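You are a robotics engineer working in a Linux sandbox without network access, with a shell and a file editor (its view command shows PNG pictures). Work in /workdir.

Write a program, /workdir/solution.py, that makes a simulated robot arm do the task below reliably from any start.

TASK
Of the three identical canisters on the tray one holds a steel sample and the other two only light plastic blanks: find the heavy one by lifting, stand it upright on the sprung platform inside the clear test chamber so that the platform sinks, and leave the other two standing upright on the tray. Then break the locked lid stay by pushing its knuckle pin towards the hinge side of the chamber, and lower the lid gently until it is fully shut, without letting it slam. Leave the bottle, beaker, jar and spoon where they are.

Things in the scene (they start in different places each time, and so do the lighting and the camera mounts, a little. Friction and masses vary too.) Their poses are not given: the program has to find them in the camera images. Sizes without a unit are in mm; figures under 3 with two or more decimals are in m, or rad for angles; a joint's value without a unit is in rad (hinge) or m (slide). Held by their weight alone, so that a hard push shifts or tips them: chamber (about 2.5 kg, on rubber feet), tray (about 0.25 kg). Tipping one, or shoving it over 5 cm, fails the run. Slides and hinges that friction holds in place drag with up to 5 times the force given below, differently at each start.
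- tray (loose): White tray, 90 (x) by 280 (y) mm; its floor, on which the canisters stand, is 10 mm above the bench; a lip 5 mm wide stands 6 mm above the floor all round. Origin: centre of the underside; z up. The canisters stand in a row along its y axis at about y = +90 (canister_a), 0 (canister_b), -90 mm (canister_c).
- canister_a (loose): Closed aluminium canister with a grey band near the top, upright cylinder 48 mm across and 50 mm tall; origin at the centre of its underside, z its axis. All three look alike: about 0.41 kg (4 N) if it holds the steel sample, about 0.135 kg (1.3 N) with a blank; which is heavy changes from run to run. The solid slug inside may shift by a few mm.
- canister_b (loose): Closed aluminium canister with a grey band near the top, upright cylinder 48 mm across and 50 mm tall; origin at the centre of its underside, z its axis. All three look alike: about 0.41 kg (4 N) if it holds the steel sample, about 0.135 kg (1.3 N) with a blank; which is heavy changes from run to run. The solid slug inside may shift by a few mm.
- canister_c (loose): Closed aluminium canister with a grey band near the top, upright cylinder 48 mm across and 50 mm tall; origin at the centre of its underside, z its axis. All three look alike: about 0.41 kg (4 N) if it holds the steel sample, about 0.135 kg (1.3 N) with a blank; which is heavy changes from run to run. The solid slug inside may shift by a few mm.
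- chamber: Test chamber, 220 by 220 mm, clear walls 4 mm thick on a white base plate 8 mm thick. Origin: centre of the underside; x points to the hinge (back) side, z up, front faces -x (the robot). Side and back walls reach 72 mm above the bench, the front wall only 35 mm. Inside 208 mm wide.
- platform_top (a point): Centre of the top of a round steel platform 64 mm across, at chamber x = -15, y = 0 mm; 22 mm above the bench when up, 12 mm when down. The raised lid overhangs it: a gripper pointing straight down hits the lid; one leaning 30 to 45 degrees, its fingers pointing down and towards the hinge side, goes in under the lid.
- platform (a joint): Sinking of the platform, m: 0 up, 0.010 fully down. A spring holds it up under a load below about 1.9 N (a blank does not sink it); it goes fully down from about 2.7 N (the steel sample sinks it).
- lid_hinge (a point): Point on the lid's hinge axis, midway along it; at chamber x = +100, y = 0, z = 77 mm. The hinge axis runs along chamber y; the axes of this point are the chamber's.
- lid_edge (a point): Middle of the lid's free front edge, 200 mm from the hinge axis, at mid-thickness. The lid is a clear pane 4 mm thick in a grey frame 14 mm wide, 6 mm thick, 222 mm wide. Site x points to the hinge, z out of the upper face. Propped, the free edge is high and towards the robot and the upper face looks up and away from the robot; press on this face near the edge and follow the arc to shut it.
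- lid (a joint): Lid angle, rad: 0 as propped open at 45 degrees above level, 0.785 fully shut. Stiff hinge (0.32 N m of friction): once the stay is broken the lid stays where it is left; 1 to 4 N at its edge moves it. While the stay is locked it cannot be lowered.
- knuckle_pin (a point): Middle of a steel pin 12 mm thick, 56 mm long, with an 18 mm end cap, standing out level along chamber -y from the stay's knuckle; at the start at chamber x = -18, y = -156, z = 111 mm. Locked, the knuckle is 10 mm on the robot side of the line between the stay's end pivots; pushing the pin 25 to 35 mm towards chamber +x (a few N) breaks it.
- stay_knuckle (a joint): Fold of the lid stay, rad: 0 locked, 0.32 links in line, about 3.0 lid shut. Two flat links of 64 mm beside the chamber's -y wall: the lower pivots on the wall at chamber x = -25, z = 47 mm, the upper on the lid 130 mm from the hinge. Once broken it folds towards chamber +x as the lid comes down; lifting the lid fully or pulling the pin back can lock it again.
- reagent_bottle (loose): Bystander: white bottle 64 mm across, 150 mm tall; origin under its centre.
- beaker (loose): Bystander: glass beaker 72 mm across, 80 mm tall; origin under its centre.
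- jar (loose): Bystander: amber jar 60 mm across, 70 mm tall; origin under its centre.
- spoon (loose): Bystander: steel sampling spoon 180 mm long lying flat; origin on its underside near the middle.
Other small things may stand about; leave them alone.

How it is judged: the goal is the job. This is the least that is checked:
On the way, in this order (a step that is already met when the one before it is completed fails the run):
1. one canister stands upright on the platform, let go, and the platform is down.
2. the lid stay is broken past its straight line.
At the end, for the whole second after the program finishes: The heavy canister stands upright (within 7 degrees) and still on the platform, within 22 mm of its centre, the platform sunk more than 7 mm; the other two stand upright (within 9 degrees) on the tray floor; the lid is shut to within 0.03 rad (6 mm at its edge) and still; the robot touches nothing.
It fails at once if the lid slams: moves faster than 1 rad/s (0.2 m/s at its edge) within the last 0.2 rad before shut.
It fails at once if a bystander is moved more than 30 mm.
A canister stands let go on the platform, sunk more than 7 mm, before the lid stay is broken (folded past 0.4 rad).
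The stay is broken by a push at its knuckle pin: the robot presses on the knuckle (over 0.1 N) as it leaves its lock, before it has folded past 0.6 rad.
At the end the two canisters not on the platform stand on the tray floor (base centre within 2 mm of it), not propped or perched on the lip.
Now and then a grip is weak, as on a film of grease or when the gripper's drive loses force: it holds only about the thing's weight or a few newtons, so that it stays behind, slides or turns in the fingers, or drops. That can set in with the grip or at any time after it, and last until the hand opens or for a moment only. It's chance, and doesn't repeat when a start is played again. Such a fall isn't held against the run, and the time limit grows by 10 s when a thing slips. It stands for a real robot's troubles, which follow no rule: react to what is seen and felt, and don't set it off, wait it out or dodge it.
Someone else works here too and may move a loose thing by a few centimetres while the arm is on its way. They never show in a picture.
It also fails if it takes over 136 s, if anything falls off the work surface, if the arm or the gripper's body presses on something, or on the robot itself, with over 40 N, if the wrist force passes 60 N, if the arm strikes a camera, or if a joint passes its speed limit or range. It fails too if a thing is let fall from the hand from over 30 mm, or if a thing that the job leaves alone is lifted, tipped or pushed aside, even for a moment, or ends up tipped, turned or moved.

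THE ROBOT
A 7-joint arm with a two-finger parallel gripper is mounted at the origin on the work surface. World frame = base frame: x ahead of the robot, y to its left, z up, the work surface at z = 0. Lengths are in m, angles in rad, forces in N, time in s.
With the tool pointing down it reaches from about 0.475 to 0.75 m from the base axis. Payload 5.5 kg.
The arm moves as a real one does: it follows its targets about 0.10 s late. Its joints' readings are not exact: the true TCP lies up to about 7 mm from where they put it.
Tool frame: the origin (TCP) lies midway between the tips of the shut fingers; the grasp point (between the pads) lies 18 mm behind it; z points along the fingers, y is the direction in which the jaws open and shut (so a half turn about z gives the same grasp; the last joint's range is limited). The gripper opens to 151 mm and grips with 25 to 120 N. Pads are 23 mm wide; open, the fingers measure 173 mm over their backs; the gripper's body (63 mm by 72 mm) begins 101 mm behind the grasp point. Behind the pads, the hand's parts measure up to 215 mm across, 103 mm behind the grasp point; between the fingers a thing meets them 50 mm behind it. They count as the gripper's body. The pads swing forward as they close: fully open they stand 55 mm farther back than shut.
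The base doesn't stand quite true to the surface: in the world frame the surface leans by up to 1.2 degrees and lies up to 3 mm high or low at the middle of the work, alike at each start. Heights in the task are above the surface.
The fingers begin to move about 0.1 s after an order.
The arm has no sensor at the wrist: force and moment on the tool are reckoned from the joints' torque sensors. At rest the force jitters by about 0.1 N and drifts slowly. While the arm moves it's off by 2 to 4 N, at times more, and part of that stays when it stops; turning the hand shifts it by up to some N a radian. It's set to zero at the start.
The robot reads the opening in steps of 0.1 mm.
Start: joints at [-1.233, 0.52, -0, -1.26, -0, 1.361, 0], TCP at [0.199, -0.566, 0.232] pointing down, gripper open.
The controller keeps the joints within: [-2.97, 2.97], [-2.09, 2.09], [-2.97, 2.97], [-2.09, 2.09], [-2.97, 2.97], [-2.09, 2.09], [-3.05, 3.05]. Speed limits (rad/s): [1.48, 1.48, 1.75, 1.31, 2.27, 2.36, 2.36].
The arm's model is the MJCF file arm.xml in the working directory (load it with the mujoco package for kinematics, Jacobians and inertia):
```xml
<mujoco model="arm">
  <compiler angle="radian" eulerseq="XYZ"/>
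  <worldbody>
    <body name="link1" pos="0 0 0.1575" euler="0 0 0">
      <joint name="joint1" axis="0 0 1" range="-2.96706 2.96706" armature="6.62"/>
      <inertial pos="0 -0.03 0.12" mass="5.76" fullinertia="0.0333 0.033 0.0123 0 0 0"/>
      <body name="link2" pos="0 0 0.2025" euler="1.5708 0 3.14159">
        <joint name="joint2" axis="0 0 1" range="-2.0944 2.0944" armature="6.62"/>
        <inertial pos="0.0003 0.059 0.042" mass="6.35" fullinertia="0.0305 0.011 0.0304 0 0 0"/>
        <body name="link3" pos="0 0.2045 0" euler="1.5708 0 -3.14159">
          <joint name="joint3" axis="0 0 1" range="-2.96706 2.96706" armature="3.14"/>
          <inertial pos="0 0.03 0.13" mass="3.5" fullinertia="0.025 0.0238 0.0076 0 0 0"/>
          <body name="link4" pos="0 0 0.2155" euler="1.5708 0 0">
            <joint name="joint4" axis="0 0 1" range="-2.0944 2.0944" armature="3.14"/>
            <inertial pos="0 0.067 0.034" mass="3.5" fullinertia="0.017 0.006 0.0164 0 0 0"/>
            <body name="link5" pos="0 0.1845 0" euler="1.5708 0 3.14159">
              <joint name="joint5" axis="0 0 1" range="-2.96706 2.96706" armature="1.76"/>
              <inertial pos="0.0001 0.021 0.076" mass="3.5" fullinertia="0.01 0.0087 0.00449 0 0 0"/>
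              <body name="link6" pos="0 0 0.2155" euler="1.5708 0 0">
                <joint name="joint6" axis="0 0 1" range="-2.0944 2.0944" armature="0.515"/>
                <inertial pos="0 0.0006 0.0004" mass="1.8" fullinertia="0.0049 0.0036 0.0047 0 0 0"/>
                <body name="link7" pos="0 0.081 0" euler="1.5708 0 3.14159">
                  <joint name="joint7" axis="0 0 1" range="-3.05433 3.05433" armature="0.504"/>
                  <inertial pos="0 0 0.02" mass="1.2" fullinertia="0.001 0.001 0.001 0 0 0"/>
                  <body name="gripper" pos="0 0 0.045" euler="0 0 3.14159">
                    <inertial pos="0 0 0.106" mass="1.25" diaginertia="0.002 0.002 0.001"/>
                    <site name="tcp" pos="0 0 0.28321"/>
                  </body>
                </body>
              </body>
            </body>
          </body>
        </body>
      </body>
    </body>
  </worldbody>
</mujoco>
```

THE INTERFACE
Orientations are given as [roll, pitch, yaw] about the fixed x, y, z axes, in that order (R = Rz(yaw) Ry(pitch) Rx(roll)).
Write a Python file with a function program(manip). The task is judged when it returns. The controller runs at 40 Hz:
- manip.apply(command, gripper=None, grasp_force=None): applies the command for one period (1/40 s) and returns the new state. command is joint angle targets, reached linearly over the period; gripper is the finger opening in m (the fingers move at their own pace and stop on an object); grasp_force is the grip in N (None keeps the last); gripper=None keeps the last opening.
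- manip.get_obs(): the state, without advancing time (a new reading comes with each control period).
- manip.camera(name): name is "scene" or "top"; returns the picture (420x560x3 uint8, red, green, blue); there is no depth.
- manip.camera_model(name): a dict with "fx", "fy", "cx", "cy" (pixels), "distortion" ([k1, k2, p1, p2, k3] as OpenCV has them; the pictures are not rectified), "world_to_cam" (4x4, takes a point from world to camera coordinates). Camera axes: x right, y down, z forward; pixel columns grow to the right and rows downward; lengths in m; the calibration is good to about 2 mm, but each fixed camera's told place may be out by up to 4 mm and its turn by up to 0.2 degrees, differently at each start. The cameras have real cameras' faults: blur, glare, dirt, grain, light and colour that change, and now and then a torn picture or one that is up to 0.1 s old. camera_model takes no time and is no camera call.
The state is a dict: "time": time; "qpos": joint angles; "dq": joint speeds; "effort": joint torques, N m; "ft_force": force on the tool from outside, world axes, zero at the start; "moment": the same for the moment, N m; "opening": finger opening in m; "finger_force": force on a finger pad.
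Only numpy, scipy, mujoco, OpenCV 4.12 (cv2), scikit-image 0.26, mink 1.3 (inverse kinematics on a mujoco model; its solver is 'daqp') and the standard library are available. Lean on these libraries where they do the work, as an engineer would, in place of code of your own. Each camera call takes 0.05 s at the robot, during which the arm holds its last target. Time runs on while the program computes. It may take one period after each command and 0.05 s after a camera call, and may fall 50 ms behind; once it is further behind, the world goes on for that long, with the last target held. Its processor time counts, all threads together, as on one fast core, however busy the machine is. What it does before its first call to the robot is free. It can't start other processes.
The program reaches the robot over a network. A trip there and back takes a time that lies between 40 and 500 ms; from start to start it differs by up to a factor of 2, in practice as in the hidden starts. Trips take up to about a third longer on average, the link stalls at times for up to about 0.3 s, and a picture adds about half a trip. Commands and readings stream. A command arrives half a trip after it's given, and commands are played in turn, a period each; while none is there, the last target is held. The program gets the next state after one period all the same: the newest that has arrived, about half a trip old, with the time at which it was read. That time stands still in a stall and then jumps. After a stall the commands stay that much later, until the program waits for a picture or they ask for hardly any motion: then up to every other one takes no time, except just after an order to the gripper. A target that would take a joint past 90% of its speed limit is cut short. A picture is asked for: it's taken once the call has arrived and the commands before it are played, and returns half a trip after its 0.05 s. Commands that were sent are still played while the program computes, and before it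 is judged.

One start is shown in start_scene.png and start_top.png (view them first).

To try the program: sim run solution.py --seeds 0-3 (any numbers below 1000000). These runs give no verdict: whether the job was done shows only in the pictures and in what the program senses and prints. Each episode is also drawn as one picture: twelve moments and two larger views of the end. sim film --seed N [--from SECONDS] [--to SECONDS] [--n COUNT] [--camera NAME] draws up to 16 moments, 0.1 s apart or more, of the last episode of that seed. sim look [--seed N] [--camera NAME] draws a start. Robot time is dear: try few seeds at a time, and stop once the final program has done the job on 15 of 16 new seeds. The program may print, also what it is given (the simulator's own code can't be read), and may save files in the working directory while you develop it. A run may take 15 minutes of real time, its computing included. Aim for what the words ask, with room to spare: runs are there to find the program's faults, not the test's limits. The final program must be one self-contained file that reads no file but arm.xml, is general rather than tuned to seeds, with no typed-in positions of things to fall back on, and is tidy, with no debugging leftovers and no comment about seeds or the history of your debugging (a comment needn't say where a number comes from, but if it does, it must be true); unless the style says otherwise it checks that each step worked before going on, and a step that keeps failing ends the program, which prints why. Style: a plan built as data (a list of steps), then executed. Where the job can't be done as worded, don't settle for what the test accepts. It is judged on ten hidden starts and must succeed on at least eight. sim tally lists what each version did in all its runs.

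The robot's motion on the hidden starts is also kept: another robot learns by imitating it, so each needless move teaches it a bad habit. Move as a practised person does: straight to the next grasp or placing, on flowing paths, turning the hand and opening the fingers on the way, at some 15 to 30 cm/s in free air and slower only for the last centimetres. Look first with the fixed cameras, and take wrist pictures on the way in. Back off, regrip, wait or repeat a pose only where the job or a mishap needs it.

View /workdir/start_scene.png

View /workdir/start_top.png

```bash
cd /workdir; ls -la; cat arm.xml | head -5; sim --help; nproc; python -V
```

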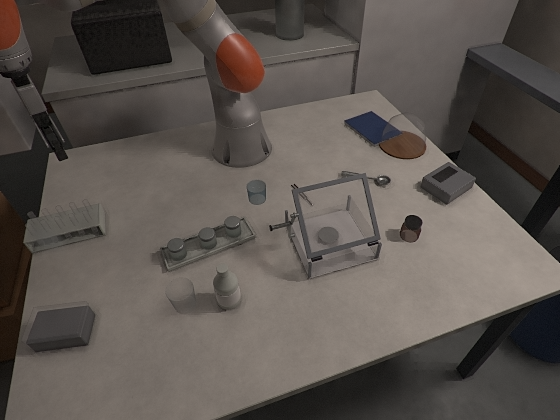

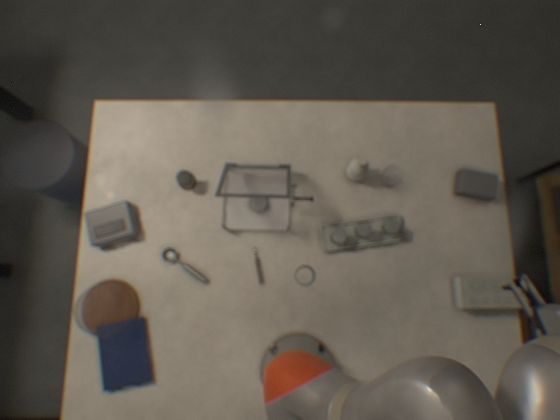

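```text
total 540
drwxr-xr-x  3 agent agent   4096 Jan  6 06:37 .
drwxr-xr-x 23 root  root    4096 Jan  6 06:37 ..
-rw-r--r--  1 agent agent   2249 Jan  1  1970 arm.xml
drwxr-xr-x  2 agent agent   4096 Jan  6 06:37 pics
-rw-r--r--  1 agent agent 275747 Jan  1  1970 start_scene.png
-rw-r--r--  1 agent agent 254537 Jan  1  1970 start_top.png
<mujoco model="arm">
  <compiler angle="radian" eulerseq="XYZ"/>
  <worldbody>
    <body name="link1" pos="0 0 0.1575" euler="0 0 0">
      <joint name="joint1" axis="0 0 1" range="-2.96706 2.96706" armature="6.62"/>
usage: sim [-h] {run,look,film,tally} ...

positional arguments:
  {run,look,film,tally}

options:
  -h, --help            show this help message and exit
4
Python 3.13.15
```

```bash
cd /workdir; for c in run look film tally; do sim $c --help; done; ls pics
cat > cap.py <<'E'
import numpy as np, pickle, time, os
def program(manip):
    d={}
    for n in ("scene","top"):
        d[n+"_m"]=manip.camera_model(n)
        d[n]=[]
    print(manip.get_obs())
    for i in range(4):
        for n in ("scene","top"):
            d[n].append(manip.camera(n)); print(manip.get_obs()["time"])
    print(d["scene_m"],d["top_m"])
    os.makedirs("data",exist_ok=True)
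    pickle.dump(d,open("data/%d.pkl"%(time.time()*1000),"wb"))
E
sim run cap.py --seeds 0-1
```

```text
usage: sim run [-h] [--seeds SEEDS] [--film] program

positional arguments:
  program

options:
  -h, --help     show this help message and exit
  --seeds SEEDS
  --film
usage: sim look [-h] [--seed SEED] [--camera CAMERA]

options:
  -h, --help       show this help message and exit
  --seed SEED
  --camera CAMERA
usage: sim film [-h] [--seed SEED] [--from START] [--to STOP] [--n N]
                [--camera CAMERA]

options:
  -h, --help       show this help message and exit
  --seed SEED
  --from START
  --to STOP
  --n N
  --camera CAMERA
usage: sim tally [-h] [program]

positional arguments:
  program

options:
  -h, --help  show this help message and exit
seed 0: ran (4.65 s)
  peaks (forces smoothed over 0.04 s; joint_speed as a share of its limit): {'wrist_N': 0.04, 'joint_speed': 0.0}
  printed:
    {'time': 0.0, 'qpos': array([-1.23300469e+00,  5.20197446e-01,  9.34970220e-06, -1.26019791e+00,
            1.10875699e-07,  1.36118455e+00,  9.33821127e-06]), 'dq': array([-0.00148629, -0.00046003, -0.00082192,  0.00023858,  0.00046449,
            0.00260928,  0.00016144]), 'effort': array([-9.64353817e-01, -5.78544182e+01, -9.68078593e-01,  2.73523505e+01,
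           -7.74148568e-01, -1.43412787e-02,  4.51888049e-03]), 'ft_force': array([0., 0., 0.]), 'moment': array([-0.00167613, -0.00108418, -0.00252117]), 'finger_force': 0.0, 'opening': 0.150784}
    0.2667
    0.7083
    1.1167
    1.5083
    1.9167
    2.3167
    2.775
    3.2333
    {'fx': 377.475, 'fy': 377.06666666666666, 'cx': 287.94083333333333, 'cy': 210.02499999999998, 'distortion': array([-5.457e-02,  6.415e-02,  2.800e-04, -1.000e-05, -2.073e-02]), 'world_to_cam': array([[ 0.35417844,  0.93509212,  0.01266369, -0.21766617],
           [ 0.68903126, -0.25177613, -0.67959157, -0.25138619],
           [-0.63229231,  0.24942236, -0.73348137,  1.50297537],
           [ 0.        ,  0.        ,  0.        ,  1.        ]])} {'fx': 377.475, 'fy': 377.06666666666666, 'cx': 287.94083333333333, 'cy': 210.02499999999998, 'distortion': array([-5.457e-02,  6.415e-02,  2.800e-04, -1.000e-05, -2.073e-02]), 'world_to_cam': array([[-2.36173667e-02, -9.99702169e-01, -6.14764977e-03,
             3.40918872e-02],
           [-9.72997421e-01,  2.43979298e-02, -2.29522896e-01,
             5.43662765e-01],
           [ 2.29604527e-01,  5.60920967e-04, -9.73283847e-01,
             1.16215519e+00],
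           [ 0.00000000e+00,  0.00000000e+00,  0.00000000e+00,
             1.00000000e+00]])}
seed 1: ran (4.94 s)
  peaks (forces smoothed over 0.04 s; joint_speed as a share of its limit): {'wrist_N': 0.04, 'joint_speed': 0.0}
  printed:
    {'time': 0.0, 'qpos': array([-1.23299874e+00,  5.20202895e-01,  1.05750796e-06, -1.26020383e+00,
            1.79054133e-06,  1.36120028e+00, -2.41444789e-06]), 'dq': array([-1.31199226e-03, -1.73620094e-05,  1.45218451e-03,  1.26973718e-03,
            6.14112895e-04,  1.70451839e-03,  5.02925978e-04]), 'effort': array([-9.63693297e-01, -5.78495033e+01, -9.65715823e-01,  2.73582011e+01,
           -7.69770440e-01, -1.24536140e-02,  4.44192642e-03]), 'ft_force': array([0., 0., 0.]), 'moment': array([ 0.00248791, -0.00569223,  0.0016841 ]), 'finger_force': 0.0, 'opening': 0.150784}
    0.3167
    0.825
    1.2417
    1.7333
    2.1583
    2.5917
    3.075
    3.4917
    {'fx': 377.475, 'fy': 377.06666666666666, 'cx': 287.94083333333333, 'cy': 210.02499999999998, 'distortion': array([-5.457e-02,  6.415e-02,  2.800e-04, -1.000e-05, -2.073e-02]), 'world_to_cam': array([[ 0.38582558,  0.92242289,  0.01657239, -0.24248703],
           [ 0.66171994, -0.26417401, -0.70166859, -0.23393643],
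           [-0.64285717,  0.28168797, -0.71231071,  1.48523041],
           [ 0.        ,  0.        ,  0.        ,  1.        ]])} {'fx': 377.475, 'fy': 377.06666666666666, 'cx': 287.94083333333333, 'cy': 210.02499999999998, 'distortion': array([-5.457e-02,  6.415e-02,  2.800e-04, -1.000e-05, -2.073e-02]), 'world_to_cam': array([[-0.03949498, -0.99913908, -0.01269851,  0.05588786],
           [-0.97068029,  0.04137945, -0.2367858 ,  0.54179438],
           [ 0.2371074 ,  0.00297435, -0.97147889,  1.18328375],
           [ 0.        ,  0.        ,  0.        ,  1.        ]])}
2 run
```

```bash
cd /workdir; sed -i '/print/d' cap.py; cat > cap.py <<'E'
import numpy as np, pickle, time, os
def program(manip):
    d={}
    for n in ("scene","top"):
        d[n+"_m"]=manip.camera_model(n)
        d[n]=[]
    for i in range(3):
        for n in ("scene","top"):
            d[n].append(manip.camera(n))
    f="data/%d.pkl"%(time.time()*1000)
    pickle.dump(d,open(f,"wb")); print(f, manip.get_obs()["time"])
E
sim run cap.py --seeds 2-11 | grep -v peaks; ls data pics; sim look --seed 0
```

```text
seed 2: ran (4.97 s)
  printed:
    data/1799217528955.pkl 3.4833
seed 3: ran (5.27 s)
  printed:
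    data/1799217527405.pkl 3.7667
seed 4: ran (4.01 s)
  printed:
    data/1799217527097.pkl 2.575
seed 5: ran (4.14 s)
  printed:
    data/1799217526842.pkl 2.6833
seed 6: ran (3.88 s)
  printed:
    data/1799217542512.pkl 2.4417
seed 7: ran (4.33 s)
  printed:
    data/1799217542408.pkl 2.8833
seed 8: ran (4.18 s)
  printed:
    data/1799217542574.pkl 2.75
seed 9: ran (4.93 s)
  printed:
    data/1799217549092.pkl 3.45
seed 10: ran (5.49 s)
  printed:
    data/1799217557030.pkl 3.925
seed 11: ran (3.96 s)
  printed:
    data/1799217555379.pkl 2.5333
10 run
data:
1799217502374.pkl
1799217503146.pkl
1799217526842.pkl
1799217527097.pkl
1799217527405.pkl
1799217528955.pkl
1799217542408.pkl
1799217542512.pkl
1799217542574.pkl
1799217549092.pkl
1799217555379.pkl
1799217557030.pkl

pics:
picture: /workdir/pics/look_1.png
```

```bash
cd /workdir; cat > mont.py <<'E'
import pickle,glob,cv2,numpy as np
fs=sorted(glob.glob("data/*.pkl"))
for n in ("scene","top"):
    ims=[pickle.load(open(f,"rb"))[n][0] for f in fs]
    M=np.vstack([np.hstack(ims[i*3:i*3+3]) for i in range(4)])
    cv2.imwrite(f"m_{n}.png",M[...,::-1])
E
python mont.py
```

View /workdir/m_scene.png

View /workdir/m_top.png

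View /workdir/pics/look_1.png

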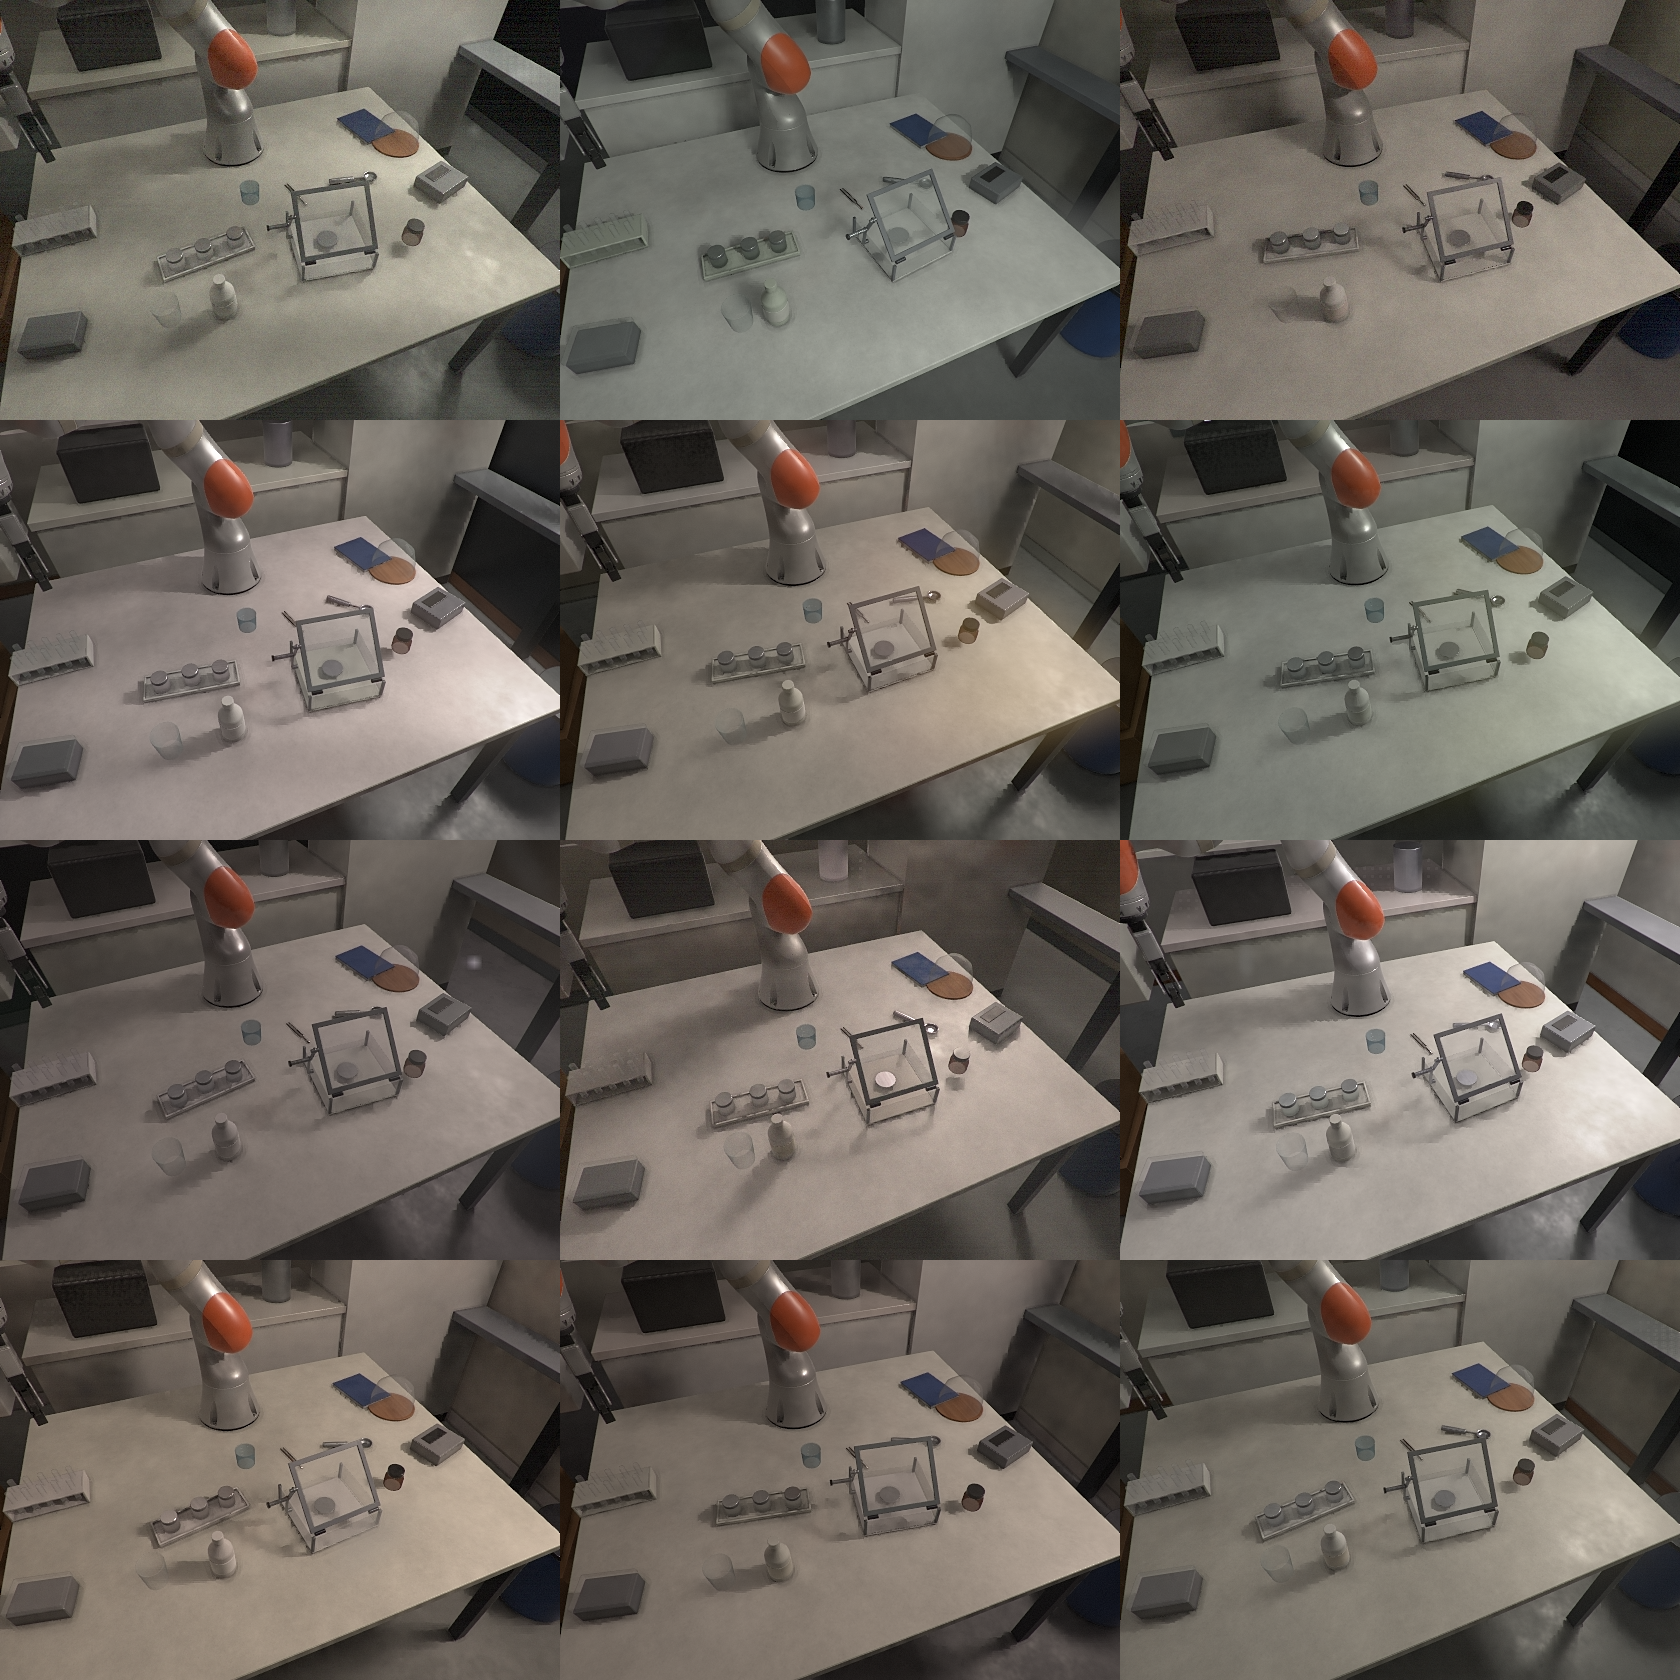

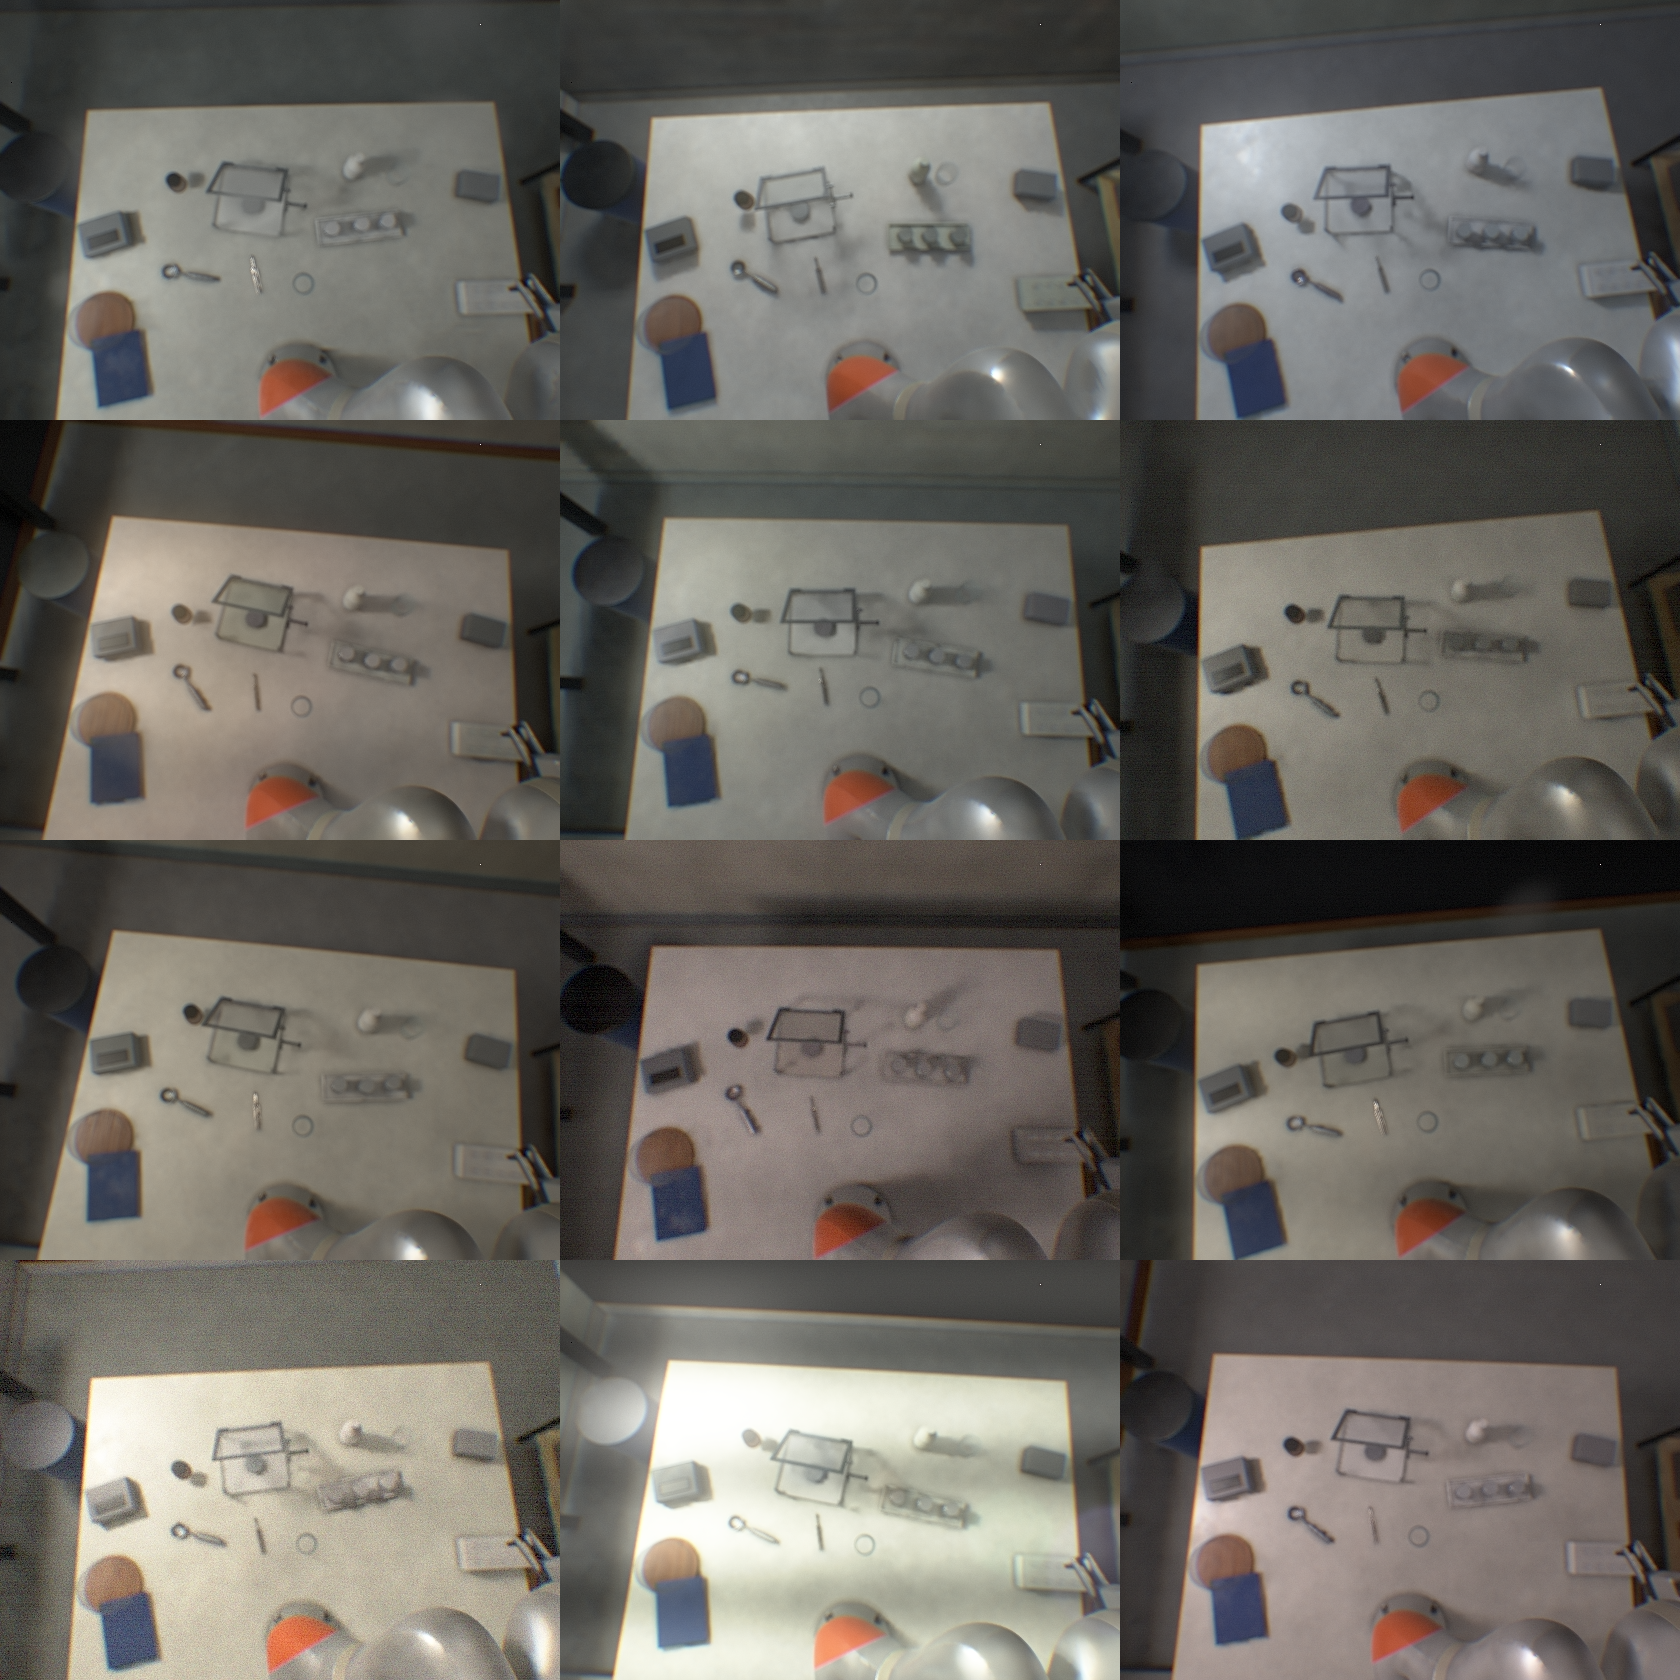

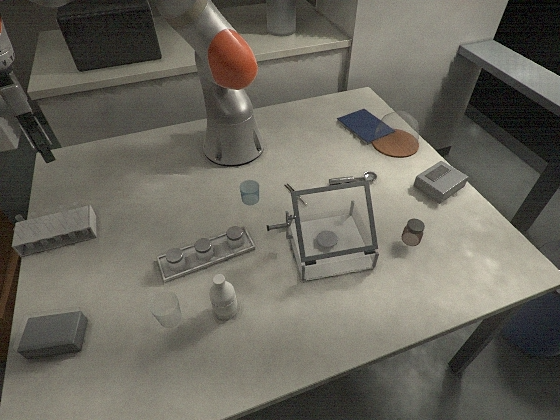

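```bash
cd /workdir; cat > mont2.py <<'E'
import pickle,glob,cv2,numpy as np
fs=sorted(glob.glob("data/*.pkl"))
def crop(f,n,box,s):
    im=np.mean(pickle.load(open(f,"rb"))[n],0)[box[1]:box[3],box[0]:box[2]]
    im=np.clip(im/np.percentile(im,99)*240,0,255).astype(np.uint8)
    return cv2.resize(im,None,fx=s,fy=s,interpolation=cv2.INTER_CUBIC)
ims=[crop(f,"scene",(130,205,270,295),4) for f in fs]
cv2.imwrite("a.png",np.vstack([np.hstack(ims[i*3:i*3+3]) for i in range(4)])[...,::-1])
ims=[crop(f,"scene",(255,160,415,300),5) for f in fs[:4]]
cv2.imwrite("b.png",np.vstack([np.hstack(ims[i*2:i*2+2]) for i in range(2)])[...,::-1])
ims=[crop(f,"top",(190,145,430,275),3.5) for f in fs[:8]]
cv2.imwrite("c.png",np.vstack([np.hstack(ims[i*2:i*2+2]) for i in range(4)])[...,::-1])
E
python mont2.py
```

View /workdir/a.png

View /workdir/b.png

View /workdir/c.png

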